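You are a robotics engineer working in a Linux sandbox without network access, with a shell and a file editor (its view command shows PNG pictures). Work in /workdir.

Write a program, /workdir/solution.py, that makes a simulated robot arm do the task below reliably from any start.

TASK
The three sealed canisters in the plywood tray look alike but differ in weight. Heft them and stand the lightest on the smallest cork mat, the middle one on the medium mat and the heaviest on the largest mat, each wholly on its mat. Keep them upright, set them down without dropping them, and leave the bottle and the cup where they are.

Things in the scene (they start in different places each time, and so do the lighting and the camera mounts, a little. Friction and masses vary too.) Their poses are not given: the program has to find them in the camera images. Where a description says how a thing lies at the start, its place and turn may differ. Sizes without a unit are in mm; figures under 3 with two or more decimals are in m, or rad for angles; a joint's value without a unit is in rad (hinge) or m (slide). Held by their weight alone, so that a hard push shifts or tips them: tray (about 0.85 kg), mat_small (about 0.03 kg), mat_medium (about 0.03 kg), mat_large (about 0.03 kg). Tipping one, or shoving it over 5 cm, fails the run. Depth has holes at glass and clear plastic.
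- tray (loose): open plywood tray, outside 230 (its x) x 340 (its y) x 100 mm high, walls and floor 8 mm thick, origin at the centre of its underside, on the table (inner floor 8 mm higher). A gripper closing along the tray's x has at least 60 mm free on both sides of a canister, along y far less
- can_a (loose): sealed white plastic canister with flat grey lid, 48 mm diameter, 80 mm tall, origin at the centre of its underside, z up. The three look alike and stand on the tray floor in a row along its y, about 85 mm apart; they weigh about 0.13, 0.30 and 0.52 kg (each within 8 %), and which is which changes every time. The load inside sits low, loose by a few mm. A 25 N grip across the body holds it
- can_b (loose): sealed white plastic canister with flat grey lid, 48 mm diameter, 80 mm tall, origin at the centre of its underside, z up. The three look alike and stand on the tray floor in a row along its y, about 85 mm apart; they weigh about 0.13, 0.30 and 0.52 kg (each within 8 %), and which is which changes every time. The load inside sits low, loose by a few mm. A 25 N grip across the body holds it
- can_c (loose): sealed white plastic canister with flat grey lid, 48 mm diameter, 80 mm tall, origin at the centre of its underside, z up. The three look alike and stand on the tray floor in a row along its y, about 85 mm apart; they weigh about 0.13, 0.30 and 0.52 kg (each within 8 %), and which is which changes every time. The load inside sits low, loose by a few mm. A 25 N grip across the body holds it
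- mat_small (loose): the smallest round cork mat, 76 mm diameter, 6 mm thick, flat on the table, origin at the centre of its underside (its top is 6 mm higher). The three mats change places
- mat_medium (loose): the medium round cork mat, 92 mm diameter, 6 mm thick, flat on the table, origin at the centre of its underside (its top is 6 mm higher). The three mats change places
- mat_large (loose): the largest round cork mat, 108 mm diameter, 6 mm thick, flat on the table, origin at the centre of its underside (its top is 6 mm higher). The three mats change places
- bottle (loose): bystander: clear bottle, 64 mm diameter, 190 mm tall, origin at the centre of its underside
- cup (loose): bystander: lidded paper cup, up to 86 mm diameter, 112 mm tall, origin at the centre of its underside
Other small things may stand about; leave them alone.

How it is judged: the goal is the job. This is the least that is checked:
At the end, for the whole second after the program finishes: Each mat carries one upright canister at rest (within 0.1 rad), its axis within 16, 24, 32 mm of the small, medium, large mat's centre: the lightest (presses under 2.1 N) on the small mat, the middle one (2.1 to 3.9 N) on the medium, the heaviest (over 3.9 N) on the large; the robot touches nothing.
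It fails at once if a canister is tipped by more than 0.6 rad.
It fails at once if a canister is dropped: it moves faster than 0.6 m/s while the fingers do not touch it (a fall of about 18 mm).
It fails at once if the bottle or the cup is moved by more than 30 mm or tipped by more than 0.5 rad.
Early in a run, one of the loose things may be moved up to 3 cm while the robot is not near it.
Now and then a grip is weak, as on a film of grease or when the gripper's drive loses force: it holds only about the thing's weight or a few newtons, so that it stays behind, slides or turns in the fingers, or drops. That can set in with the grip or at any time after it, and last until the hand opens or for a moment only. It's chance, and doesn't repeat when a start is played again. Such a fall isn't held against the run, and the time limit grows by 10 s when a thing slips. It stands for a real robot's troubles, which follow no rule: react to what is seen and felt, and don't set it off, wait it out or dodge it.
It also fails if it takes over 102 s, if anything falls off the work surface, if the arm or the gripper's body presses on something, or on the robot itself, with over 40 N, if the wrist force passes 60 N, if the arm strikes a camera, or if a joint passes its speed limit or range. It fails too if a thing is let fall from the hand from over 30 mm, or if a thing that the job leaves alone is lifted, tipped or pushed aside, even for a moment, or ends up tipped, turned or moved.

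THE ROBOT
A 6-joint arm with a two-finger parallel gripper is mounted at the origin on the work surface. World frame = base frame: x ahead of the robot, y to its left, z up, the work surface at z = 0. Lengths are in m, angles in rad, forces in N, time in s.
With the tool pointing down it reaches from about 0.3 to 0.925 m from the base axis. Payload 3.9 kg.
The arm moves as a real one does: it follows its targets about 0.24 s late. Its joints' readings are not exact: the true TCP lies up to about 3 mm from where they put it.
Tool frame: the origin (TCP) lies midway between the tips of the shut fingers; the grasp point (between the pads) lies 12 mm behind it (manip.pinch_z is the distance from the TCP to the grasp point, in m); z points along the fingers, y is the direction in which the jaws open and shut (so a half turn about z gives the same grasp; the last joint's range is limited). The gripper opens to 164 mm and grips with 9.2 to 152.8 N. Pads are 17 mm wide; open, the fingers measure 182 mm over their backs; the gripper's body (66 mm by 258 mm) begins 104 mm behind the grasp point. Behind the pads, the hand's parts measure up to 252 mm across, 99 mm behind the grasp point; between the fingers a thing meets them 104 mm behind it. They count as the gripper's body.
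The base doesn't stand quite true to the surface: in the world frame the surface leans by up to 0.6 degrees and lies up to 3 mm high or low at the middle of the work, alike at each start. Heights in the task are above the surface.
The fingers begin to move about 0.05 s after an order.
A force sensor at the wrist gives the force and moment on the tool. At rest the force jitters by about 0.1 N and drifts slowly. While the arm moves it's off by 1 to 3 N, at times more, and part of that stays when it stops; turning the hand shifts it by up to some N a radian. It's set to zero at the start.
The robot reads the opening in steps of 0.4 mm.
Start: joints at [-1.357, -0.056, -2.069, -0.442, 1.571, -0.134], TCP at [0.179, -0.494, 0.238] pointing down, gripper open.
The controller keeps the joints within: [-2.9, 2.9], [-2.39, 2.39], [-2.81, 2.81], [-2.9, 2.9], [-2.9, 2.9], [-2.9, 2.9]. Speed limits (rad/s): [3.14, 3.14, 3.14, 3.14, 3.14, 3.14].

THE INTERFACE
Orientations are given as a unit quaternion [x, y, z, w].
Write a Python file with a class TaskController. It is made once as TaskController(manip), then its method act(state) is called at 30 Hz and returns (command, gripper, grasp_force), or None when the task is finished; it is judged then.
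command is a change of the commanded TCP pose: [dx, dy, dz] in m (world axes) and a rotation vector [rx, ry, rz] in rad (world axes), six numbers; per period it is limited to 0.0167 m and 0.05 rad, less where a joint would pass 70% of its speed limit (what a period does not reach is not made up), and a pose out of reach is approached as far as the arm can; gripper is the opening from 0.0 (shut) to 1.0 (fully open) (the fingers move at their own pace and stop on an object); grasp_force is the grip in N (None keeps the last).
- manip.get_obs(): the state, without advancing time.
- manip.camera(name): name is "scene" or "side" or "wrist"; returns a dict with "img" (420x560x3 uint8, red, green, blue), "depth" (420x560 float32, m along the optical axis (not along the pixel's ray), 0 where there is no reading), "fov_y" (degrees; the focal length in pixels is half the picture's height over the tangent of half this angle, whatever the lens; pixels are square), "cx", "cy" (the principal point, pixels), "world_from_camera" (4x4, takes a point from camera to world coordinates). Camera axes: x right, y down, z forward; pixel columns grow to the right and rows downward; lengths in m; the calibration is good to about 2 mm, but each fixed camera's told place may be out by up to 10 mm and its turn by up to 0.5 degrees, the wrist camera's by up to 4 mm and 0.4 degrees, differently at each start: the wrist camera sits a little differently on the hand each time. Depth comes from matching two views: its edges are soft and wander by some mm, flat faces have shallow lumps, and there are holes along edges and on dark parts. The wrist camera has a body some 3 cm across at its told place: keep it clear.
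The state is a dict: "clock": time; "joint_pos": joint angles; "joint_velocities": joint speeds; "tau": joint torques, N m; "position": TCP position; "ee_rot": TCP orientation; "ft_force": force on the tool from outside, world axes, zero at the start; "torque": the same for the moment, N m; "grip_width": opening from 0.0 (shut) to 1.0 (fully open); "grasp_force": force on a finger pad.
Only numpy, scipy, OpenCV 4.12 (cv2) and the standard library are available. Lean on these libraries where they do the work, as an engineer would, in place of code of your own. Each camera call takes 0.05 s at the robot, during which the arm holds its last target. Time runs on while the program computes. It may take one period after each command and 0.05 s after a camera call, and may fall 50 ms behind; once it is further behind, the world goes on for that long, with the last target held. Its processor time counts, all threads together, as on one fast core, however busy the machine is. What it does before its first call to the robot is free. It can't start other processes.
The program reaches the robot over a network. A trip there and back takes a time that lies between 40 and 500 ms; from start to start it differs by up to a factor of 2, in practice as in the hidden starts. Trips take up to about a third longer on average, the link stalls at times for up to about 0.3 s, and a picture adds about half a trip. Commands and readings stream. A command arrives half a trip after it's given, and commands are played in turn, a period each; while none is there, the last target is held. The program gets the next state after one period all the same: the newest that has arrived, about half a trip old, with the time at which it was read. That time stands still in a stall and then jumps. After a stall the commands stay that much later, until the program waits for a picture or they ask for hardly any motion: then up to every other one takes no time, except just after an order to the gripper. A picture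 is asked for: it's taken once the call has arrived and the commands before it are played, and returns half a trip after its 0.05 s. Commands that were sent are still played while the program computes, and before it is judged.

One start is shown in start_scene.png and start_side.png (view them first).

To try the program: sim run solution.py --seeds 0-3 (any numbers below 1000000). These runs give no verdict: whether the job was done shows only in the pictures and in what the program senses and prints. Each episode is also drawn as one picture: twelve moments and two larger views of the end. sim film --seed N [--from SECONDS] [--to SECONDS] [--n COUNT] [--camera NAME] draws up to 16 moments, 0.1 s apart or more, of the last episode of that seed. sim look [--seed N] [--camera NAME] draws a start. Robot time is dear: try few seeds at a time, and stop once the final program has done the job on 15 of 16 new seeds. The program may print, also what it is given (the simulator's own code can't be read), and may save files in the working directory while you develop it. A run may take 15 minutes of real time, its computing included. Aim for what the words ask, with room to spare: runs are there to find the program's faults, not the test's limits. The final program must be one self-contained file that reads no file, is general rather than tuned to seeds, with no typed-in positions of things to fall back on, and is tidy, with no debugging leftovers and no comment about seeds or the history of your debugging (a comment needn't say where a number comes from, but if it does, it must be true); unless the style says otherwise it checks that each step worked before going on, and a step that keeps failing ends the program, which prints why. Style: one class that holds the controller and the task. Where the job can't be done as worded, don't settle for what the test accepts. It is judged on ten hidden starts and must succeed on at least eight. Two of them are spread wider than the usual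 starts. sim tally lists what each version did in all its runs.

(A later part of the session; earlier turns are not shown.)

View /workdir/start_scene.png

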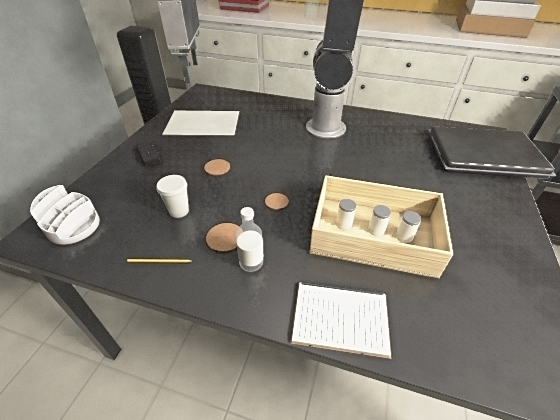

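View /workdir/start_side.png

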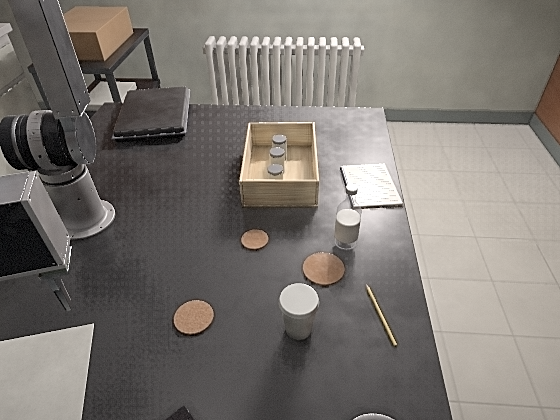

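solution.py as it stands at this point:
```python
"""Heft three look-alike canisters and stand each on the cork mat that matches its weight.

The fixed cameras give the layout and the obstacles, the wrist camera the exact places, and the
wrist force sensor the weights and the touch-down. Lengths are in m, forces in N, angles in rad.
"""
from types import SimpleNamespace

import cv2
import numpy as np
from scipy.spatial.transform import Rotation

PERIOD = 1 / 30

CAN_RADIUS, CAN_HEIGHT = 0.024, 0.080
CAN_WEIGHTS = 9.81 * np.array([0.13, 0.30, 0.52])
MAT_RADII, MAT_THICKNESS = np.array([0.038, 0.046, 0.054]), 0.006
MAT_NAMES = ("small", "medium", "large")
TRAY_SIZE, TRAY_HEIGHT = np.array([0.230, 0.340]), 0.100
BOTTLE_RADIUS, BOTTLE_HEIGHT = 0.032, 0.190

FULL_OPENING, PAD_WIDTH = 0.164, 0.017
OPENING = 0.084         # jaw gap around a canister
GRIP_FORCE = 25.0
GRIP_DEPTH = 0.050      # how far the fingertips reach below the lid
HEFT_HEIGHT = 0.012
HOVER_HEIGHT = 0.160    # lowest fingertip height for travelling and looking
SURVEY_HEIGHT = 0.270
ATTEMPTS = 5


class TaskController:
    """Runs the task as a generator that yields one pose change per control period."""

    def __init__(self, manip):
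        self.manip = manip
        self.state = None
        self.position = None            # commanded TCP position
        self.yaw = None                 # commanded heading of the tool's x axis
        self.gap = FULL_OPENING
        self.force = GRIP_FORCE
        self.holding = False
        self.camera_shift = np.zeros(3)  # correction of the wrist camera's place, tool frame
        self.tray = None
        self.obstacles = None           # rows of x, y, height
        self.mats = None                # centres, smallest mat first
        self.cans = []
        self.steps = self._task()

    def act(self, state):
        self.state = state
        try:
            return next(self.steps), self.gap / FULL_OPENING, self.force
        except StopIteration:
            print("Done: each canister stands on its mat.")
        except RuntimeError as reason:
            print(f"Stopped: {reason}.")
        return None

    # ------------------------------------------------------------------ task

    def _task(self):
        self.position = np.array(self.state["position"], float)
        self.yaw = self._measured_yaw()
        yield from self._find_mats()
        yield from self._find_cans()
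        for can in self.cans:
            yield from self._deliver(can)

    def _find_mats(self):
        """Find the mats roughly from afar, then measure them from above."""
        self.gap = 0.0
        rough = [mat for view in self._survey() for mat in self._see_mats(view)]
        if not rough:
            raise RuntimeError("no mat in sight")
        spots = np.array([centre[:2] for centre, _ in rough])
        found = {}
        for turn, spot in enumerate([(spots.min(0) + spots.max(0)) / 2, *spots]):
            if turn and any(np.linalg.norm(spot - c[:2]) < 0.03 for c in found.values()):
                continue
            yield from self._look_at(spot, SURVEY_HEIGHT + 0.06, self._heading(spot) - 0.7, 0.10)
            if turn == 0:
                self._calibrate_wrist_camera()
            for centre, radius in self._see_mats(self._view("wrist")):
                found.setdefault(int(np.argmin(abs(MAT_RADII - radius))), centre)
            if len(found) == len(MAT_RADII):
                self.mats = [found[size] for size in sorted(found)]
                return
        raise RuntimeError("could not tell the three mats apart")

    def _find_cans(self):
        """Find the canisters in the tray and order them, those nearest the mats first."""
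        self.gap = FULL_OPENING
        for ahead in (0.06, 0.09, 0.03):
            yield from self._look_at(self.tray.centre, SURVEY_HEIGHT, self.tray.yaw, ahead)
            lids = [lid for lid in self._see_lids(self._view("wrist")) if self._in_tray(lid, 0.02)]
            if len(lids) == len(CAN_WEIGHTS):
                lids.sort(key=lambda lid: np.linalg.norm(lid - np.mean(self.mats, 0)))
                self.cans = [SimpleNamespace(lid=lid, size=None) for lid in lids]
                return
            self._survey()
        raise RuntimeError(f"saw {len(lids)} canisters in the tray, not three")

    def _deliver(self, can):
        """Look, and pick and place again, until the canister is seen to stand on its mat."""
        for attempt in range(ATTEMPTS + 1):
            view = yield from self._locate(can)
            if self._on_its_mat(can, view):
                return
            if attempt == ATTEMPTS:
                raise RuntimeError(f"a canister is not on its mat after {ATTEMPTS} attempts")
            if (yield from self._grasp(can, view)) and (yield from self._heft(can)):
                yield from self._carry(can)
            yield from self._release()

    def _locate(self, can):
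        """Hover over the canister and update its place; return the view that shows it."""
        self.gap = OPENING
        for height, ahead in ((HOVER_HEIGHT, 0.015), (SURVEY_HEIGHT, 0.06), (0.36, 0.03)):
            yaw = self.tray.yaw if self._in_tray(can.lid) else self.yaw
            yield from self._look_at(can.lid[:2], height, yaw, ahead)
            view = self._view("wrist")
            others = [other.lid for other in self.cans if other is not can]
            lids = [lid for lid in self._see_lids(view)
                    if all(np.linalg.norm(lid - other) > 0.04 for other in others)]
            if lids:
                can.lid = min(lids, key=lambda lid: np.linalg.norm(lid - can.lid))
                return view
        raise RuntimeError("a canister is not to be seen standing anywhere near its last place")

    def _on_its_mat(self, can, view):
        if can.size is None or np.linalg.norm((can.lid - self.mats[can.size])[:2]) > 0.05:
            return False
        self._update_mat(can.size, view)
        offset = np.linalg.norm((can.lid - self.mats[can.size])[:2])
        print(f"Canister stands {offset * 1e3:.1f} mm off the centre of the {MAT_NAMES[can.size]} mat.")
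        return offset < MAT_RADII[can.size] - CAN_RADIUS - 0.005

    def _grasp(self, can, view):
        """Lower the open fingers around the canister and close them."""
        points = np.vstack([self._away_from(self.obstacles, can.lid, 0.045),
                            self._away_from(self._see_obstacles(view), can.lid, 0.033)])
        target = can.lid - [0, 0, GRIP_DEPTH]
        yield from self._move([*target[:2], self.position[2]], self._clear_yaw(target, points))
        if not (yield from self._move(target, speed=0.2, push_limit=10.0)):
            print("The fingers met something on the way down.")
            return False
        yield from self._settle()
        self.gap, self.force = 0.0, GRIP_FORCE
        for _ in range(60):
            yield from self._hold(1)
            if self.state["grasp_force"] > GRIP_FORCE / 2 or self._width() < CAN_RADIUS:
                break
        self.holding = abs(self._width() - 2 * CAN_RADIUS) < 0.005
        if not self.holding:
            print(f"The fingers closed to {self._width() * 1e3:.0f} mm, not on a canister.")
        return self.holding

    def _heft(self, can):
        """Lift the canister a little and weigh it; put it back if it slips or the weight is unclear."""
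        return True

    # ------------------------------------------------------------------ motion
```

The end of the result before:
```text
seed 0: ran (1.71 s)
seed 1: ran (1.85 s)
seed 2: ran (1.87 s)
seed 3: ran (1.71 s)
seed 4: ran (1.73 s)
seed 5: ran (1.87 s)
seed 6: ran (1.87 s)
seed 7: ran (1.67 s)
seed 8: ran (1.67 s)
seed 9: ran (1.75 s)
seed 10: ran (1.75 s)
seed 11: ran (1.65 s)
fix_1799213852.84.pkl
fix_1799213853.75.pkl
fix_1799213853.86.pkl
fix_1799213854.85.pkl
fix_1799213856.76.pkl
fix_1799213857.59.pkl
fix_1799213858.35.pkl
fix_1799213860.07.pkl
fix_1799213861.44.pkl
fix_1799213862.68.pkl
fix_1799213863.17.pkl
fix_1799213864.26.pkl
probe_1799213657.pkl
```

```bash
cd /workdir; python3 - <<'E'
s=open('solution.py').read()
s=s[:s.index('    def _heft(self, can):')]
s=s.replace('''        yield from self._settle()
        self.gap, self.force = 0.0, GRIP_FORCE
''','''        yield from self._settle()
        self.tare = yield from self._mean_lift_force()
        self.gap, self.force = 0.0, GRIP_FORCE
''').replace('''        self.holding = False
''','''        self.holding = False
        self.tare = 0.0                 # vertical force reading of the empty hand
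        self.surfaces = {}              # the table's plane as each camera sees it
''')
s+='''    def _heft(self, can):
        """Lift the canister a little and weigh it; put it back if it slips or its weight is unclear."""
        stand = can.lid - [0, 0, CAN_HEIGHT]
        yield from self._move(self.position + [0, 0, HEFT_HEIGHT], speed=0.03)
        yield from self._settle()
        weight = self.tare - (yield from self._mean_lift_force())
        held = self._see_held(self._view("wrist"))
        if held is None:
            print("The canister stayed behind.")
            return False
        size = int(np.argmin(abs(CAN_WEIGHTS - weight)))
        if held.slip > 0.003:
            print(f"The canister slipped {held.slip * 1e3:.0f} mm at the lift.")
        elif abs(weight - CAN_WEIGHTS[size]) > 0.08 * CAN_WEIGHTS[size] + 0.4:
            print(f"{weight:.2f} N fits none of the weights.")
        elif any(other.size == size for other in self.cans if other is not can):
            print(f"{weight:.2f} N fits a weight that another canister has.")
        else:
            print(f"The canister weighs {weight:.2f} N: {MAT_NAMES[size]} mat.")
            can.size = size
            return True
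        yield from self._set_down(can, stand, held)
        return False

    def _carry(self, can):
        """Take the held canister over everything in its way and set it down on its mat."""
        stand = can.lid - [0, 0, CAN_HEIGHT]
        mat = self.mats[can.size]
        self.obstacles = self._away_from(self.obstacles, stand, 0.045)
        height = self._height_along(mat) + CAN_HEIGHT - GRIP_DEPTH + 0.03
        yield from self._move([*self.position[:2], height], speed=0.2)
        self._survey()
        held = self._see_held(self._view("wrist"))
        if held is None:
            return
        if held.slip > 0.008:
            print(f"The canister slipped {held.slip * 1e3:.0f} mm on the way up.")
            yield from self._set_down(can, stand, held)
            return
        yaw = self._clear_yaw(mat + [0, 0, CAN_HEIGHT - GRIP_DEPTH], self.obstacles)
        over_mat = mat[:2] - 0.02 * np.array([np.cos(yaw), np.sin(yaw)])
        yield from self._move([*over_mat, height], yaw, speed=0.3)
        yield from self._settle()
        can.lid = np.array([*self.state["position"][:2], can.lid[2]])
        view = self._view("wrist")
        held = self._see_held(view)
        if held is not None:
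            self._update_mat(can.size, view)
            yield from self._set_down(can, self.mats[can.size], held)

    def _set_down(self, can, stand, held):
        """Lower the held canister until the surface at `stand` takes its weight."""
        can.lid = stand + [0, 0, CAN_HEIGHT]
        yield from self._move([*(stand - held.foot)[:2], self.position[2]])
        if stand[2] - held.foot[2] + 0.015 < self.position[2]:
            yield from self._move(stand - held.foot + [0, 0, 0.012], speed=0.2, push_limit=12.0)
            yield from self._settle()
            held = self._see_held(self._view("wrist"))
            if held is None:
                return
        touch = stand[2] - held.foot[2]
        if touch + 0.003 < self.position[2]:
            yield from self._move([*self.position[:2], touch + 0.003], speed=0.03)
        while self.position[2] > touch - 0.005:
            if self._lift_force() > self.tare + 1.5:
                break
            yield from self._step(self.position - [0, 0, 0.005 * PERIOD], self.yaw)
        yield from self._hold(15)

    def _release(self):
        """Open the fingers and rise clear of the canister."""
        self.holding = False
        self.gap = OPENING
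        for _ in range(60):
            yield from self._hold(1)
            if self._width() > OPENING - 0.015:
                yield from self._move([*self.position[:2], max(self.position[2], HOVER_HEIGHT)])
                return
        raise RuntimeError("the fingers do not open")

    # ------------------------------------------------------------------ motion

    def _step(self, position, yaw):
        change = np.array([*(position - self.position), 0.0, 0.0, yaw - self.yaw])
        self.position, self.yaw = position, yaw
        yield change

    def _hold(self, periods):
        for _ in range(periods):
            yield np.zeros(6)

    def _move(self, goal, yaw=None, speed=0.4, push_limit=None):
        """Move in a straight line, easing in and out; stop and return False on an upward push."""
        start, start_yaw = self.position, self.yaw
        way = np.asarray(goal, float) - start
        turn = 0.0 if yaw is None else yaw - start_yaw
        length = np.linalg.norm(way)
        duration = np.pi / 2 * max(length / speed, abs(turn) / 1.1, np.sqrt(2 * length / 1.2))
        periods = int(np.ceil(duration / PERIOD))
        push = self._lift_force()
        for period in range(1, periods + 1):
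            share = (1 - np.cos(np.pi * period / periods)) / 2
            yield from self._step(start + share * way, start_yaw + share * turn)
            if push_limit and self._lift_force() - push > push_limit:
                return False
        return True

    def _settle(self):
        """Wait until the arm has come to rest at the commanded pose."""
        for _ in range(60):
            yield from self._hold(1)
            error = np.linalg.norm(self.state["position"] - self.position)
            if error < 0.0015 and abs(self.state["joint_velocities"]).max() < 0.02:
                return
        self.position, self.yaw = np.array(self.state["position"], float), self._measured_yaw()

    def _look_at(self, spot, height, yaw, ahead):
        """Travel over the obstacles to where `spot` lies `ahead` of the fingers, on the camera's side."""
        goal = spot - ahead * np.array([np.cos(yaw), np.sin(yaw)])
        safe = self._height_along(goal) + 0.03
        if self.position[2] < safe:
            yield from self._move([*self.position[:2], safe])
        yield from self._move([*goal, max(height, safe)], yaw)
        yield from self._settle()

    def _height_along(self, goal):
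        """Height of the tallest thing near the straight way from the hand to `goal`."""
        start, way = self.position[:2], goal[:2] - self.position[:2]
        offsets = self.obstacles[:, :2] - start
        share = np.clip(offsets @ way / (way @ way + 1e-9), 0, 1)
        near = np.linalg.norm(offsets - share[:, None] * way, axis=1) < 0.065
        return self.obstacles[near, 2].max(initial=TRAY_HEIGHT)

    def _clear_yaw(self, target, points):
        """The yaw near the present one that keeps the open hand at `target` clear of `points`."""
        offsets = points - target
        offsets = offsets[(np.linalg.norm(offsets[:, :2], axis=1) < 0.2) & (offsets[:, 2] > -0.015)]
        tall = offsets[:, 2] > 0.095
        half_size = np.where(tall[:, None], [0.033, 0.129], [0.014, OPENING / 2 + 0.012])
        wanted = np.where(tall, 0.05, 0.025)

        def cost(yaw):
            cos, sin = np.cos(yaw), np.sin(yaw)
            outside = np.maximum(abs(offsets[:, :2] @ [[cos, -sin], [sin, cos]]) - half_size, 0)
            lacking = (wanted - np.linalg.norm(outside, axis=1)).max(initial=0)
            return lacking + 0.006 * abs(yaw - self.yaw)

        yaws = self.yaw + np.radians(np.arange(-180, 181, 10))
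        return min(yaws[abs(yaws - self._heading(target)) < 2.5], key=cost)

    @staticmethod
    def _heading(point):
        return np.arctan2(point[1], point[0])

    # ------------------------------------------------------------------ touch

    def _measured_yaw(self):
        return self._heading(Rotation.from_quat(self.state["ee_rot"]).apply([1, 0, 0]))

    def _width(self):
        return self.state["grip_width"] * FULL_OPENING

    def _lift_force(self):
        return self.state["ft_force"][2]

    def _mean_lift_force(self):
        readings = []
        for _ in range(8):
            yield from self._hold(1)
            readings.append(self._lift_force())
        return np.mean(readings)

    # ------------------------------------------------------------------ sight

    def _view(self, name):
        """Take a picture and give each pixel its world point, height over the table and colour class."""
        shot = self.manip.camera(name)
        depth, pose = shot["depth"], np.array(shot["world_from_camera"])
        view = SimpleNamespace(image=shot["img"], turn=pose[:3, :3], origin=pose[:3, 3],
                               centre=np.array([shot["cx"], shot["cy"]]),
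                               focal=len(depth) / 2 / np.tan(np.radians(shot["fov_y"]) / 2))
        if name == "wrist":
            self.state = self.manip.get_obs()
            view.tcp = np.array(self.state["position"])
            view.tool = Rotation.from_quat(self.state["ee_rot"]).as_matrix()
            view.origin = view.origin + view.tool @ self.camera_shift
        rows, columns = np.indices(depth.shape)
        rays = np.dstack([(columns - view.centre[0]) / view.focal, (rows - view.centre[1]) / view.focal,
                          np.ones(depth.shape)])
        view.rays = (rays.reshape(-1, 3) @ view.turn.T).reshape(rays.shape)
        depth = cv2.medianBlur(depth, 3)
        view.points = view.origin + view.rays * depth[..., None]
        spread = cv2.morphologyEx(depth, cv2.MORPH_GRADIENT, np.ones((3, 3)))
        view.solid = (depth > 0) & (spread < 0.025 * depth)
        if name not in self.surfaces:
            near = view.solid & (abs(view.points[..., 2]) < 0.025) & self._in_reach(view.points)
            self.surfaces[name] = self._fit_plane(view.points[near][::20], 0.002)
        view.surface = self.surfaces[name]
        view.height = view.points[..., 2] - view.points[..., :2] @ view.surface[:2] - view.surface[2]
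        colour = cv2.blur(view.image, (3, 3)).astype(np.float32) + 10
        warmth = np.log(colour[..., 0] / colour[..., 2])
        table = view.solid & (abs(view.height) < 0.003)
        view.warm = warmth > 0.2 + (np.median(warmth[table][::10]) if table.any() else 0)
        return view

    def _survey(self):
        """Refresh the tray and the obstacles from the fixed cameras."""
        views = [self._view(name) for name in ("scene", "side")]
        points = np.vstack([self._see_obstacles(view) for view in views])
        from_hand = points - self.position
        points = points[(np.linalg.norm(from_hand[:, :2], axis=1) > 0.08) | (points[:, 2] < TRAY_HEIGHT + 0.005)]
        # Of the clear bottle's upper half only the cap has depth: give it the bottle's full width.
        cap = points[points[:, 2] > BOTTLE_HEIGHT - 0.025]
        if len(cap):
            angles = np.linspace(0, 2 * np.pi, 24)
            ring = np.median(cap[:, :2], 0) + BOTTLE_RADIUS * np.c_[np.cos(angles), np.sin(angles)]
            points = np.vstack([points, np.c_[ring, np.full(len(ring), BOTTLE_HEIGHT)]])
        self.obstacles = points
        self.tray = self._see_tray(views) or self.tray
        if self.tray is None:
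            raise RuntimeError("the tray is not in sight")
        return views

    def _see_obstacles(self, view):
        standing = view.solid & (view.height > 0.015) & (view.height < BOTTLE_HEIGHT + 0.01)
        standing &= self._in_reach(view.points)
        if hasattr(view, "tcp"):
            standing &= view.points[..., 2] < view.tcp[2] - 0.02
        return np.c_[view.points[standing][:, :2], view.height[standing]]

    def _see_tray(self, views):
        """Fit a rectangle to the plywood walls; None unless it has the tray's size."""
        walls = np.vstack([v.points[v.solid & v.warm & (abs(v.height - 0.07) < 0.03) & self._in_reach(v.points)]
                           for v in views])[:, :2]
        cells = ((walls + 1) / 0.005).astype(int)
        grid = np.zeros((401, 401), np.uint8)
        grid[cells[:, 0], cells[:, 1]] = 1
        labels = cv2.connectedComponents(cv2.dilate(grid, np.ones((5, 5))))[1][cells[:, 0], cells[:, 1]]
        if len(labels) == 0:
            return None
        centre, size, angle = cv2.minAreaRect(walls[labels == np.bincount(labels).argmax()].astype(np.float32))
        if abs(np.sort(size) - TRAY_SIZE).max() > 0.04:
            return None
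        along = np.radians(angle) + (np.pi / 2 if size[1] > size[0] else 0)
        # The tool's x axis lies along the row, in the sense that suits the last joint's range.
        heading = self._heading(centre)
        yaw = along if self.tray is None else self.tray.yaw
        preferred = heading - 0.7 if self.tray is None else yaw
        return SimpleNamespace(centre=np.array(centre), yaw=preferred + (along - preferred + np.pi / 2) % np.pi - np.pi / 2)

    def _see_mats(self, view):
        """Centres and radii of the flat cork discs in a view."""
        flat = view.warm & (abs(view.height - MAT_THICKNESS) < 0.012) & self._in_reach(view.points)
        flat &= ~self._in_tray(view.points, 0.003)
        flat = cv2.morphologyEx(flat.astype(np.uint8), cv2.MORPH_CLOSE, np.ones((3, 3)))
        flat = cv2.morphologyEx(flat, cv2.MORPH_OPEN, np.ones((5, 5)))
        mats = []
        for contour in cv2.findContours(flat, cv2.RETR_EXTERNAL, cv2.CHAIN_APPROX_NONE)[0]:
            inside = cv2.drawContours(np.zeros_like(flat), [contour], 0, 1, cv2.FILLED) > 0
            if not (inside & view.solid).any():
                continue
            top = np.median(view.points[inside & view.solid][:, 2])
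            rays = view.rays[contour[:, 0, 1], contour[:, 0, 0]]
            outline = (view.origin + rays * (top - view.origin[2]) / rays[:, 2:])[:, :2].astype(np.float32)
            centre, radius = cv2.minEnclosingCircle(outline * 1e3)
            fill = cv2.contourArea(outline * 1e3) / (np.pi * radius ** 2)
            whole = fill > (0.85 if hasattr(view, "tcp") else 0.4)
            if whole and abs(MAT_RADII - radius / 1e3).min() < 0.008:
                mats.append((np.array([centre[0] / 1e3, centre[1] / 1e3, top]), radius / 1e3))
        return mats

    def _update_mat(self, size, view):
        """Measure a mat again in a view in which a canister may hide part of it."""
        centre = self._fit_disc(view, self.mats[size], MAT_RADII[size], 0.036)
        top = view.solid & view.warm & (abs(view.points[..., 2] - centre[2]) < 0.008)
        top &= np.linalg.norm(view.points[..., :2] - centre[:2], axis=2) < MAT_RADII[size] - 0.004
        if top.sum() > 100:
            self.mats[size] = np.array([*centre[:2], np.median(view.points[top][:, 2])])

    def _see_lids(self, view):
        """Centres of the lids of the standing canisters in a wrist view."""
        height = cv2.medianBlur(view.height.astype(np.float32), 5)
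        level = cv2.morphologyEx(height, cv2.MORPH_GRADIENT, np.ones((5, 5))) < 0.003
        level &= view.solid & (abs(height - CAN_HEIGHT - 0.004) < 0.013)
        count, labels = cv2.connectedComponents(cv2.morphologyEx(level.astype(np.uint8), cv2.MORPH_OPEN, np.ones((7, 7))))
        lids = []
        for label in range(1, count):
            points = view.points[labels == label]
            centre, radius = cv2.minEnclosingCircle(points[:, :2].astype(np.float32) * 1e3)
            if 0.6 < radius / 1e3 / CAN_RADIUS < 1.15:
                guess = np.array([centre[0] / 1e3, centre[1] / 1e3, np.median(points[:, 2])])
                lids.append(self._fit_disc(view, guess, CAN_RADIUS, 0.007))
        return lids

    def _see_held(self, view):
        """How the canister sits in the hand, from its lid; None if the hand is empty."""
        points = view.points[view.solid] - view.tcp
        points = points[(np.linalg.norm(points[:, :2], axis=1) < 0.018) & (abs(points[:, 2] - 0.03) < 0.04)]
        if abs(self._width() - 2 * CAN_RADIUS) > 0.005 or len(points) < 100:
            print("The canister is not in the hand.")
            return None
        plane = self._fit_plane(points, 0.001)
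        lid = self._fit_disc(view, view.tcp + [0, 0, plane[2]], CAN_RADIUS, 0.008) - view.tcp
        axis = np.array([-plane[0], -plane[1], 1]) / np.linalg.norm([*plane[:2], 1])
        foot = lid - CAN_HEIGHT * axis - [0, 0, CAN_RADIUS * np.linalg.norm(axis[:2])]
        return SimpleNamespace(foot=foot, slip=GRIP_DEPTH - lid[2], lid=lid, axis=axis)

    def _calibrate_wrist_camera(self):
        """Correct the camera's told place by where it sees the front face of the shut fingers."""
        view = self._view("wrist")
        points = (view.points[view.solid] - view.tcp) @ view.tool
        face = points[(abs(points[:, :2]).max(1) < 0.02) & (abs(points[:, 2] + 0.03) < 0.02)]
        if len(face) < 50:
            raise RuntimeError("the wrist camera does not see the fingers")
        self.camera_shift = np.array([PAD_WIDTH / 2 - np.median(face[:, 0]), -np.median(face[:, 1]), 0])

    @staticmethod
    def _fit_disc(view, guess, radius, reach):
        """Centre of the level circle within `reach` of `guess` that has most contrast across its edge."""
        steps = np.linspace(-reach, reach, 2 * min(int(reach / 0.0005), 30) + 1)
        centres = guess + np.stack(np.meshgrid(steps, steps, [0.0]), -1).reshape(-1, 1, 3)
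        angles = np.linspace(0, 2 * np.pi, 60, endpoint=False)
        ring = np.c_[np.cos(angles), np.sin(angles), 0 * angles]
        covered = cv2.dilate((view.points[..., 2] > guess[2] + 0.012).astype(np.uint8) & view.solid, np.ones((7, 7)))
        layers = np.dstack([view.image, covered]).astype(np.float32)

        def sample(distance):
            local = (centres + distance * ring - view.origin) @ view.turn
            pixels = view.centre + view.focal * local[..., :2] / local[..., 2:]
            return cv2.remap(layers, pixels.astype(np.float32), None, cv2.INTER_LINEAR, borderValue=(0, 0, 0, 1))

        inner, outer = sample(radius - 0.0012), sample(radius + 0.0012)
        contrast = np.sqrt(np.linalg.norm((inner - outer)[..., :3], axis=2))
        return centres[np.argmax((contrast * (inner[..., 3] + outer[..., 3] == 0)).sum(1)), 0]

    @staticmethod
    def _fit_plane(points, tolerance):
        """Coefficients of z = a x + b y + c, fitted with little weight on points beyond `tolerance`."""
        basis = np.c_[points[:, :2], np.ones(len(points))]
        plane = np.array([0, 0, np.median(points[:, 2])])
        for _ in range(10):
            weights = 1 / (1 + ((basis @ plane - points[:, 2]) / tolerance) ** 2)
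            plane = np.linalg.lstsq(basis * weights[:, None], points[:, 2] * weights, rcond=None)[0]
        return plane

    def _in_tray(self, points, margin=0.0):
        cos, sin = np.cos(self.tray.yaw), np.sin(self.tray.yaw)
        local = (points[..., :2] - self.tray.centre) @ [[-sin, cos], [cos, sin]]
        return (abs(local) < TRAY_SIZE / 2 + margin).all(-1)

    @staticmethod
    def _in_reach(points):
        distance = np.hypot(points[..., 0], points[..., 1])
        return (distance > 0.22) & (distance < 1.0) & (points[..., 0] > 0.1)

    @staticmethod
    def _away_from(points, spot, distance):
        return points[np.linalg.norm(points[:, :2] - spot[:2], axis=1) > distance]
'''
open('solution.py','w').write(s)
E
cat > t1.py <<'E'
import pickle,glob,cv2,numpy as np,time
from solution import *
np.set_printoptions(precision=4,suppress=True,linewidth=160)
class M:
    def camera(s,n): return s.p[n]
    def get_obs(s): return s.st
ims=[]
for f in sorted(glob.glob('d/fix*')):
    m=M();m.p=dict(zip(('scene','side'),pickle.load(open(f,'rb'))))
    c=TaskController(m);c.position=np.array([.18,-.49,.24]);t=time.process_time();V=c._survey();t=time.process_time()-t
    print(round(t,3),c.tray,[[ (a[:2],round(r*1e3,1)) for a,r in c._see_mats(v)] for v in V], [(c._see_obstacles(v)[:,2]>.165).sum() for v in V])
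    im=np.zeros((500,450,3),'u1');o=c.obstacles[np.argsort(c.obstacles[:,2])]
    im[np.clip(250-o[:,1]*500,0,499).astype(int),np.clip(o[:,0]*500-50,0,449).astype(int)]=cv2.applyColorMap((o[:,2]/.2*255).clip(0,255).astype('u1')[:,None],cv2.COLORMAP_TURBO)[:,0]
    for v in V:
        for a,r in c._see_mats(v): cv2.circle(im,(int(a[0]*500-50),int(250-a[1]*500)),int(r*500),(255,255,255))
    ims.append(im)
cv2.imwrite('m.png',np.vstack([np.hstack(ims[i:i+4]) for i in (0,4,8)]))
log,pics=pickle.load(open(sorted(glob.glob('d/probe*'))[-1],'rb'))
m=M();m.p={'scene':pics[0][1],'side':pics[1][1]};c=TaskController(m);c.position=np.array([.18,-.49,.24]);c._survey()
def W(k): m.p['wrist']=pics[k][1];m.st=pics[k][2];return c._view('wrist')
print(c._see_mats(W(3)))
for rep in range(2):
    for k in (6,7,8,11): t=time.process_time();print(k,c._see_lids(W(k)),time.process_time()-t)
    if rep==0: W(11);c._calibrate_wrist_camera();print(c.camera_shift)
E
python3 t1.py
```

View /workdir/m.png

```text
0.28 namespace(centre=array([0.4943, 0.1258]), yaw=np.float64(1.021608234967435)) [[(array([ 0.454 , -0.1306]), 49.3), (array([ 0.3942, -0.2661]), 58.7)], [(array([ 0.4088, -0.2686]), 50.8), (array([ 0.5886, -0.1757]), 58.2), (array([ 0.4696, -0.1358]), 45.0)]] [np.int64(65), np.int64(63)]
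0.341 namespace(centre=array([0.4576, 0.2999]), yaw=np.float64(-1.4633108955279461)) [[(array([ 0.5029, -0.1344]), 58.0), (array([ 0.404 , -0.2156]), 51.6)], [(array([ 0.5653, -0.3134]), 58.6), (array([ 0.4052, -0.2195]), 43.7), (array([ 0.5015, -0.1343]), 52.2)]] [np.int64(84), np.int64(46)]
0.343 namespace(centre=array([0.4164, 0.2359]), yaw=np.float64(-1.529319939727623)) [[(array([ 0.5593, -0.1626]), 47.2), (array([ 0.4094, -0.2067]), 58.3)], [(array([ 0.5645, -0.3183]), 56.7), (array([ 0.4118, -0.2115]), 49.3), (array([ 0.5632, -0.1665]), 40.8)]] [np.int64(86), np.int64(50)]
0.317 namespace(centre=array([0.4501, 0.1777]), yaw=np.float64(-1.5001130437303458)) [[(array([ 0.5641, -0.4173]), 47.3), (array([ 0.5166, -0.3135]), 55.5)], [(array([ 0.5681, -0.42  ]), 41.0), (array([ 0.5218, -0.3182]), 49.0), (array([ 0.4106, -0.2046]), 57.1)]] [np.int64(79), np.int64(46)]
0.312 namespace(centre=array([0.4508, 0.2969]), yaw=np.float64(-1.4807738087173274)) [[(array([ 0.4778, -0.1947]), 49.3), (array([0.429 , 0.0064]), 57.0)], [(array([ 0.647 , -0.2739]), 55.0), (array([ 0.4771, -0.2055]), 41.4), (array([0.4262, 0.0009]), 51.3)]] [np.int64(58), np.int64(34)]
0.298 namespace(centre=array([0.5312, 0.3226]), yaw=np.float64(-1.4324496688286468)) [[(array([ 0.5135, -0.1547]), 57.2), (array([ 0.4389, -0.062 ]), 49.1)], [(array([ 0.5412, -0.3964]), 57.8), (array([ 0.5035, -0.1536]), 51.8), (array([ 0.4307, -0.0622]), 44.1)]] [np.int64(75), np.int64(63)]
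0.274 namespace(centre=array([0.4553, 0.138 ]), yaw=np.float64(-1.3731327656189327)) [[(array([ 0.5144, -0.1202]), 61.6), (array([ 0.5483, -0.4059]), 56.8), (array([ 0.4914, -0.2656]), 48.0)], [(array([ 0.548 , -0.4025]), 48.4), (array([ 0.4932, -0.262 ]), 39.9), (array([ 0.5162, -0.1124]), 58.1)]] [np.int64(73), np.int64(67)]
0.285 namespace(centre=array([0.5568, 0.1222]), yaw=np.float64(-1.9531164039353093)) [[(array([ 0.6008, -0.1753]), 44.8), (array([ 0.4343, -0.1949]), 57.3)], [(array([ 0.4096, -0.4019]), 57.4), (array([ 0.4433, -0.2024]), 48.8), (array([ 0.6066, -0.1796]), 40.2)]] [np.int64(84), np.int64(53)]
0.28 namespace(centre=array([0.5351, 0.2741]), yaw=np.float64(-1.5879605331785118)) [[(array([ 0.6196, -0.3155]), 56.9), (array([ 0.453 , -0.4075]), 52.3)], [(array([ 0.4463, -0.4101]), 42.4), (array([ 0.6135, -0.3205]), 47.8), (array([ 0.4617, -0.2348]), 56.2)]] [np.int64(69), np.int64(34)]
0.273 namespace(centre=array([0.4736, 0.2573]), yaw=np.float64(-1.1639136818940874)) [[(array([ 0.5425, -0.1812]), 47.9), (array([ 0.4643, -0.3307]), 59.9)], [(array([ 0.4658, -0.3332]), 51.5), (array([ 0.5418, -0.1821]), 42.7), (array([ 0.3722, -0.2011]), 60.4)]] [np.int64(61), np.int64(51)]
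0.294 namespace(centre=array([0.5112, 0.2818]), yaw=np.float64(1.253004110234886)) [[(array([ 0.6777, -0.1553]), 32.9), (array([ 0.4318, -0.3018]), 50.2)], [(array([ 0.4225, -0.3048]), 42.9), (array([ 0.4682, -0.1807]), 57.9), (array([ 0.6612, -0.1226]), 47.3)]] [np.int64(84), np.int64(49)]
0.295 namespace(centre=array([0.5441, 0.0899]), yaw=np.float64(0.8054908482947418)) [[(array([ 0.6933, -0.141 ]), 50.2), (array([ 0.5345, -0.2809]), 57.5), (array([ 0.44  , -0.1609]), 47.2)], [(array([ 0.5422, -0.281 ]), 48.5), (array([ 0.4508, -0.1575]), 43.1), (array([ 0.6874, -0.1163]), 56.6)]] [np.int64(77), np.int64(56)]
[(array([ 0.4549, -0.1445,  0.0055]), 0.04088609313964844), (array([ 0.4058, -0.2479,  0.0068]), 0.04924898910522461), (array([ 0.577 , -0.1806,  0.0054]), 0.05653786087036133)]
6 [array([0.5335, 0.1917, 0.0853]), array([0.4834, 0.1203, 0.0864]), array([0.4484, 0.0453, 0.0872])] 0.1627871840000008
7 [array([0.5351, 0.1875, 0.0852]), array([0.4874, 0.1184, 0.0859])] 0.1269424629999989
8 [array([0.5347, 0.1882, 0.0852])] 0.09551626400000046
11 [array([0.5353, 0.1885, 0.0851])] 0.09491899900000078
[0.0045 0.0007 0.    ]
6 [array([0.5381, 0.191 , 0.0853]), array([0.488 , 0.1196, 0.0864]), array([0.4529, 0.0445, 0.0872])] 0.14719708600000025
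7 [array([0.5358, 0.192 , 0.0852]), array([0.4881, 0.1229, 0.0859])] 0.11521511199999956
8 [array([0.5354, 0.1927, 0.0852])] 0.09453450900000071
11 [array([0.536 , 0.193 , 0.0851])] 0.09425811500000059
```

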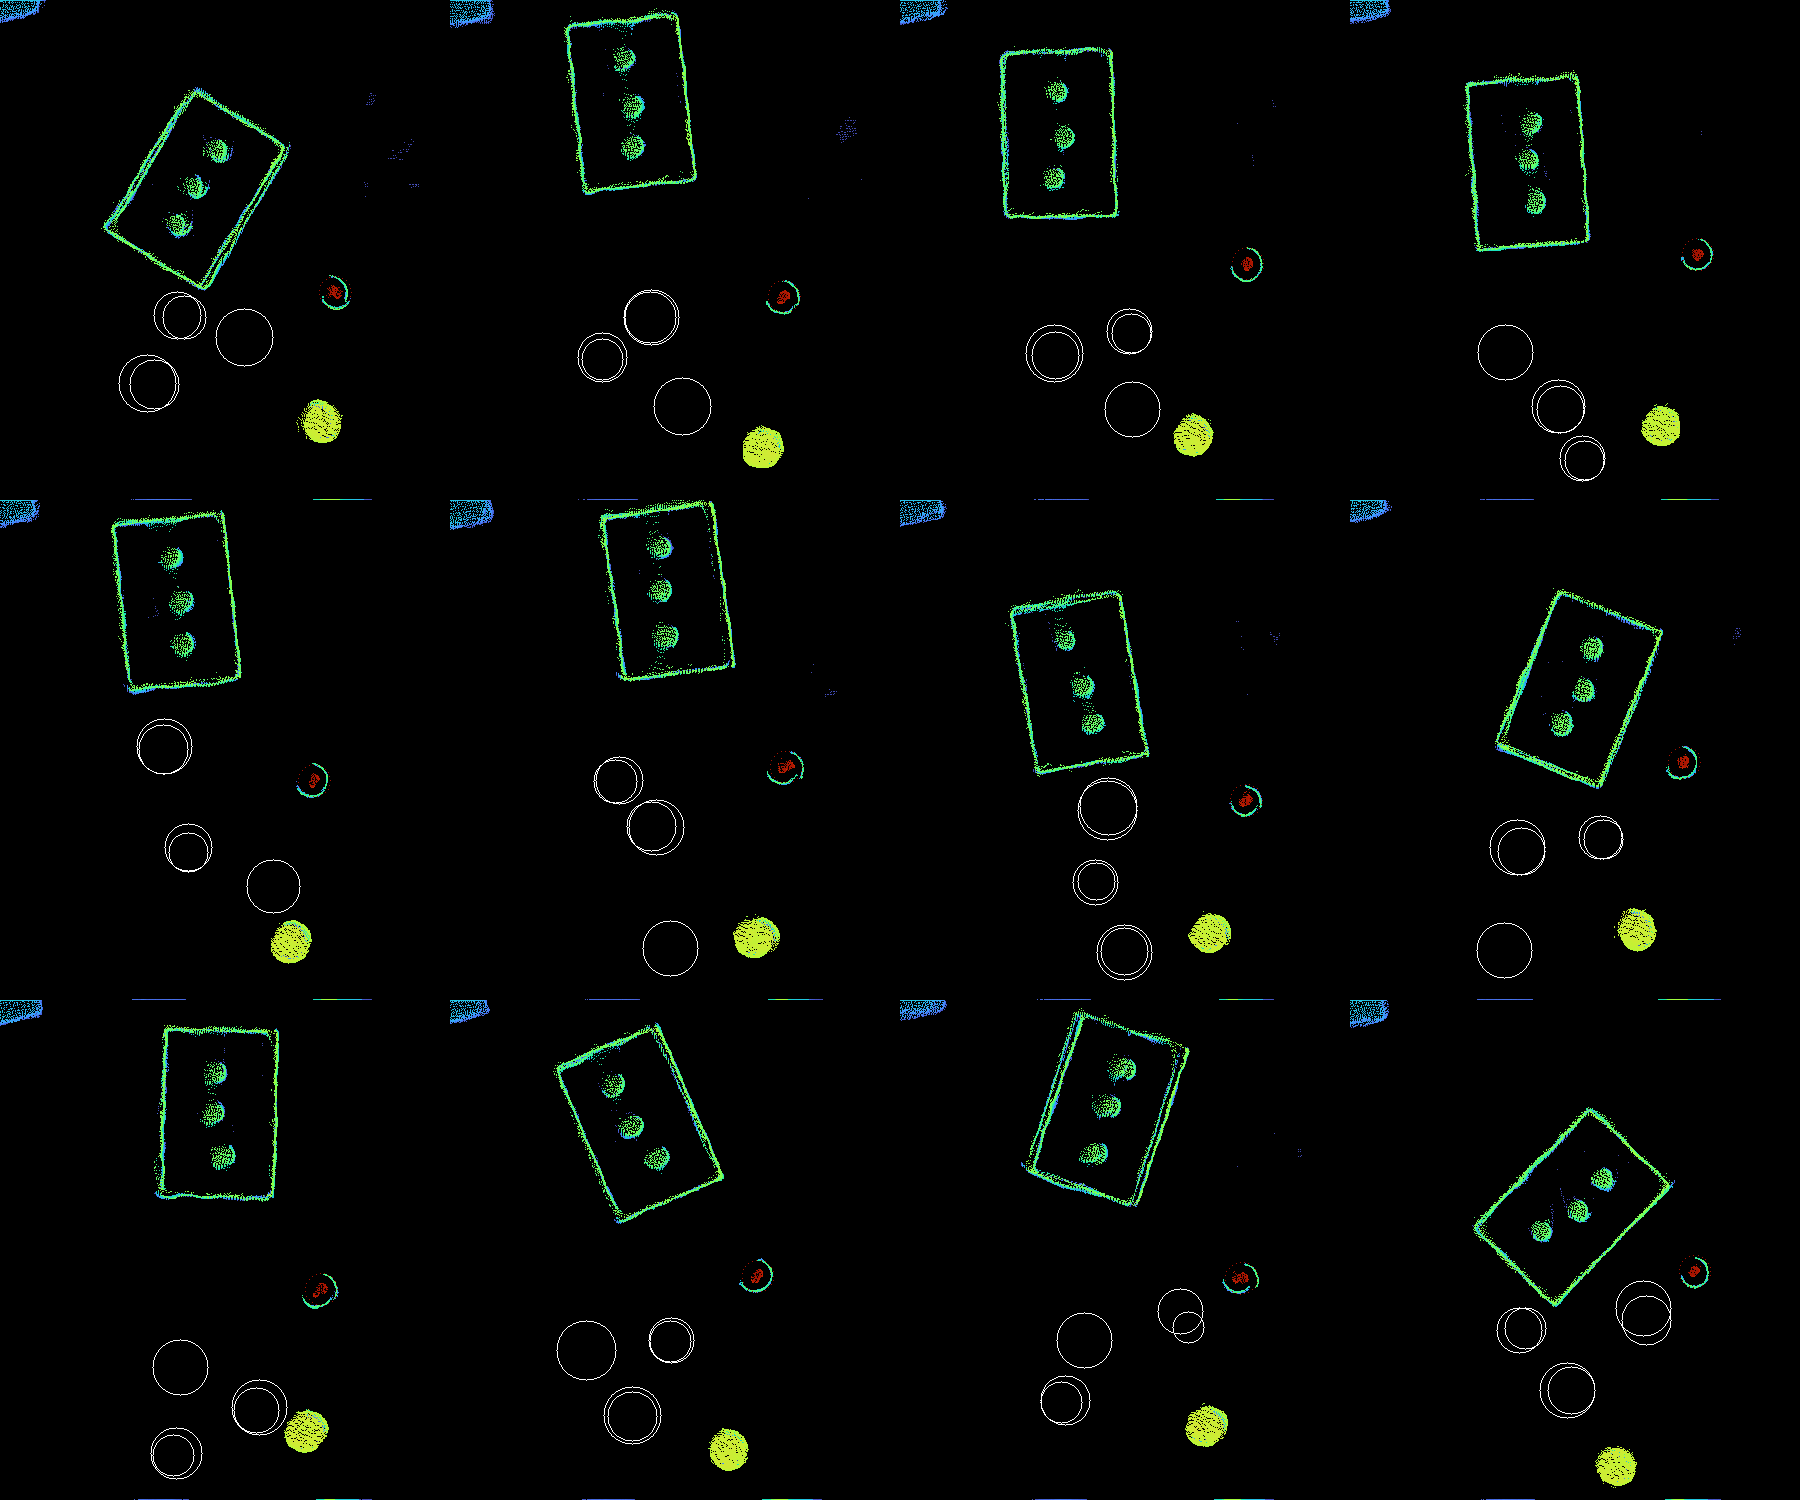

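```bash
cd /workdir; python3 - <<'E'
s=open('solution.py').read()
def rep(a,b):
    global s
    assert s.count(a)==1,a
    s=s.replace(a,b)
rep('''        rough = [mat for view in self._survey() for mat in self._see_mats(view)]
        if not rough:
            raise RuntimeError("no mat in sight")
        spots = np.array([centre[:2] for centre, _ in rough])
''','''        spots = np.array([mat[:2] for view in self._survey() for mat in self._see_mats(view, 0.4)])
        if not len(spots):
            raise RuntimeError("no mat in sight")
''')
rep('''            for centre, radius in self._see_mats(self._view("wrist")):
                found.setdefault(int(np.argmin(abs(MAT_RADII - radius))), centre)
''','''            view = self._view("wrist")
            for guess in self._see_mats(view, 0.85):
                fits = [self._fit_disc(view, guess, radius, 0.004) for radius in MAT_RADII]
                size = int(np.argmax([contrast for _, contrast in fits]))
                found.setdefault(size, fits[size][0])
''')
rep('''view):
        """Centres and radii of the flat cork discs in a view."""''','''view, least_fill):
        """Rough centres of the cork discs of which at least the share `least_fill` is in view."""''')
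rep('''            whole = fill > (0.85 if hasattr(view, "tcp") else 0.4)
            if whole and abs(MAT_RADII - radius / 1e3).min() < 0.008:
                mats.append((np.array([centre[0] / 1e3, centre[1] / 1e3, top]), radius / 1e3))
''','''            if fill > least_fill and 0.8 * MAT_RADII[0] < radius / 1e3 < 1.3 * MAT_RADII[-1]:
                mats.append(np.array([centre[0] / 1e3, centre[1] / 1e3, top]))
''')
rep("centre = self._fit_disc(view, self.mats","centre, _ = self._fit_disc(view, self.mats")
rep("CAN_RADIUS, 0.007))","CAN_RADIUS, 0.007)[0])")
rep("CAN_RADIUS, 0.008) -","CAN_RADIUS, 0.008)[0] -")
rep('''        return centres[np.argmax((contrast * (inner[..., 3] + outer[..., 3] == 0)).sum(1)), 0]
''','''        scores = (contrast * (inner[..., 3] + outer[..., 3] == 0)).mean(1)
        return centres[scores.argmax(), 0], scores.max()
''')
rep('"""Centre of the level circle within `reach` of `guess` that has most contrast across its edge."""','"""Centre and contrast of the level circle within `reach` of `guess` that has the sharpest edge."""')
rep('''        rows, columns = np.indices(depth.shape)
        rays = np.dstack([(columns - view.centre[0]) / view.focal, (rows - view.centre[1]) / view.focal,
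                          np.ones(depth.shape)])
        view.rays = (rays.reshape(-1, 3) @ view.turn.T).reshape(rays.shape)
        depth = cv2.medianBlur(depth, 3)
        view.points = view.origin + view.rays * depth[..., None]
''','''        rows, columns = np.indices(depth.shape, np.float32)
        lens = [[view.focal, 0, shot["cx"]], [0, view.focal, shot["cy"]], [0, 0, 1]]
        view.rays = cv2.transform(cv2.merge([columns, rows]), view.turn @ np.linalg.inv(lens))
        depth = cv2.medianBlur(depth, 3)
        view.points = cv2.transform(view.rays * cv2.merge([depth] * 3), np.c_[np.eye(3), view.origin])
''')
rep('''        view.surface = self.surfaces[name]
        view.height = view.points[..., 2] - view.points[..., :2] @ view.surface[:2] - view.surface[2]
''','''        slope_x, slope_y, level = self.surfaces[name]
        view.height = cv2.transform(view.points, np.array([[-slope_x, -slope_y, 1, -level]]))
''')
rep("view.height.astype(np.float32)","view.height")
rep('''        yaw = along if self.tray is None else self.tray.yaw
        preferred = heading - 0.7 if self.tray is None else yaw
        return SimpleNamespace(centre=np.array(centre), yaw=preferred + (along - preferred + np.pi / 2) % np.pi - np.pi / 2)
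''','''        yaw = preferred + (along - preferred + np.pi / 2) % np.pi - np.pi / 2
        return SimpleNamespace(centre=np.array(centre), yaw=yaw)
''')
rep("        heading = self._heading(centre)\n","        preferred = self._heading(centre) - 0.7 if self.tray is None else self.tray.yaw\n")
open('solution.py','w').write(s)
E
cat > wrap.txt <<'E'

import pickle, time, builtins
_Base = TaskController
class _M:
    def __init__(s,m,c): s.m=m; s.c=c
    def get_obs(s): return s.m.get_obs()
    def camera(s,n):
        p=s.m.camera(n); s.c.pics.append((n,p,s.m.get_obs())); return p
class TaskController(_Base):
    def __init__(s,m):
        global print
        super().__init__(_M(m,s)); s.log=[]; s.pics=[]; s.txt=[]
        np.set_printoptions(precision=4,suppress=True,linewidth=200)
        def print(*a): builtins.print('%.1f'%s.state['clock'],*a)
    def act(s,st):
        r=super().act(st); s.log.append(dict(st,cmd=s.position.copy(),gap=s.gap))
        if r is None:
            f=f'd/run_{time.time():.0f}_{id(s)%1000}.pkl'; print(f,s.camera_shift); pickle.dump((s.log,s.pics),open(f,'wb'))
        return r
    def _see_held(s,v):
        h=super()._see_held(v)
        if h: print('  held',h.lid*1e3,h.axis,'w %.2f'%(s.tare-s._lift_force()))
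        return h
    def _update_mat(s,k,v):
        o=s.mats[k].copy(); r=super()._update_mat(k,v); print('  mat',k,s.mats[k],(s.mats[k]-o)*1e3); return r
E
cat > dev.sh <<'E'
cat solution.py wrap.txt > dev.py; sim run dev.py --seeds $1
E
sh dev.sh 2
```

```text
seed 2: ran (80.11 s, 0.45 s of it while the program computed)
  peaks (forces smoothed over 0.04 s; joint_speed as a share of its limit): {'wrist_N': 37.31, 'joint_speed': 0.31}
  printed:
    13.5   held [ 8.      8.     48.9596] [0.0041 0.0161 0.9999] w 5.25
    13.5 The canister weighs 5.29 N: large mat.
    15.2   held [ 1.      2.5    48.7729] [0.007  0.0158 0.9999] w 5.30
    17.5   held [ 1.5     2.     48.8607] [0.0032 0.0075 1.    ] w 5.67
    17.5   mat 2 [ 0.5827 -0.1814  0.005 ] [ 2.4     1.2    -0.8495]
    19.6   held [ 1.5    2.    49.082] [0.0027 0.0158 0.9999] w 5.23
    24.0   mat 2 [ 0.5827 -0.1814  0.005 ] [ 0.      0.     -0.0383]
    24.0 Canister stands 3.1 mm off the centre of the large mat.
    30.9   held [ 0.5     2.5    46.9982] [0.0028 0.0081 1.    ] w 1.51
    30.9 The canister slipped 3 mm at the lift.
    40.0   held [ 1.      3.     49.1094] [0.0047 0.0097 0.9999] w 1.83
    40.0 1.78 N fits none of the weights.
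    49.3   held [ 2.      1.5    49.0612] [0.0006 0.0097 1.    ] w 1.57
    49.3 The canister weighs 1.59 N: small mat.
    50.9   held [ 2.     1.5   49.054] [0.013  0.0115 0.9998] w 1.54
    53.2   held [ 1.5     2.     49.1351] [0.0051 0.0078 1.    ] w 1.55
    53.2   mat 0 [ 0.4599 -0.1459  0.0058] [2.4    1.2    0.0655]
    55.4   held [ 7.5     7.5    49.2666] [0.0037 0.0112 0.9999] w 1.23
    60.0   mat 0 [ 0.4599 -0.1459  0.0056] [ 0.      0.     -0.1928]
    60.0 Canister stands 4.1 mm off the centre of the small mat.
    66.9   held [ 1.      2.     49.0743] [0.0002 0.0129 0.9999] w 3.08
    66.9 The canister weighs 2.86 N: medium mat.
    68.6   held [ 1.      2.     48.8319] [0.0037 0.0127 0.9999] w 2.87
    72.0   held [ 2.      2.5    49.1397] [0.0031 0.0201 0.9998] w 2.63
    72.0   mat 1 [ 0.4104 -0.2488  0.0064] [ 2.4     1.2    -0.8457]
    74.1   held [ 1.      1.5    49.2248] [-0.0016  0.0165  0.9999] w 2.18
    78.6   mat 1 [ 0.4104 -0.2488  0.0063] [ 0.      0.     -0.1175]
    78.6 Canister stands 2.9 mm off the centre of the medium mat.
    78.6 Done: each canister stands on its mat.
    78.6 d/run_1799214089_816.pkl [0.0043 0.001  0.    ]
seed 2 drawn, picture: /workdir/pics/film_14_2.png
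1 run
```

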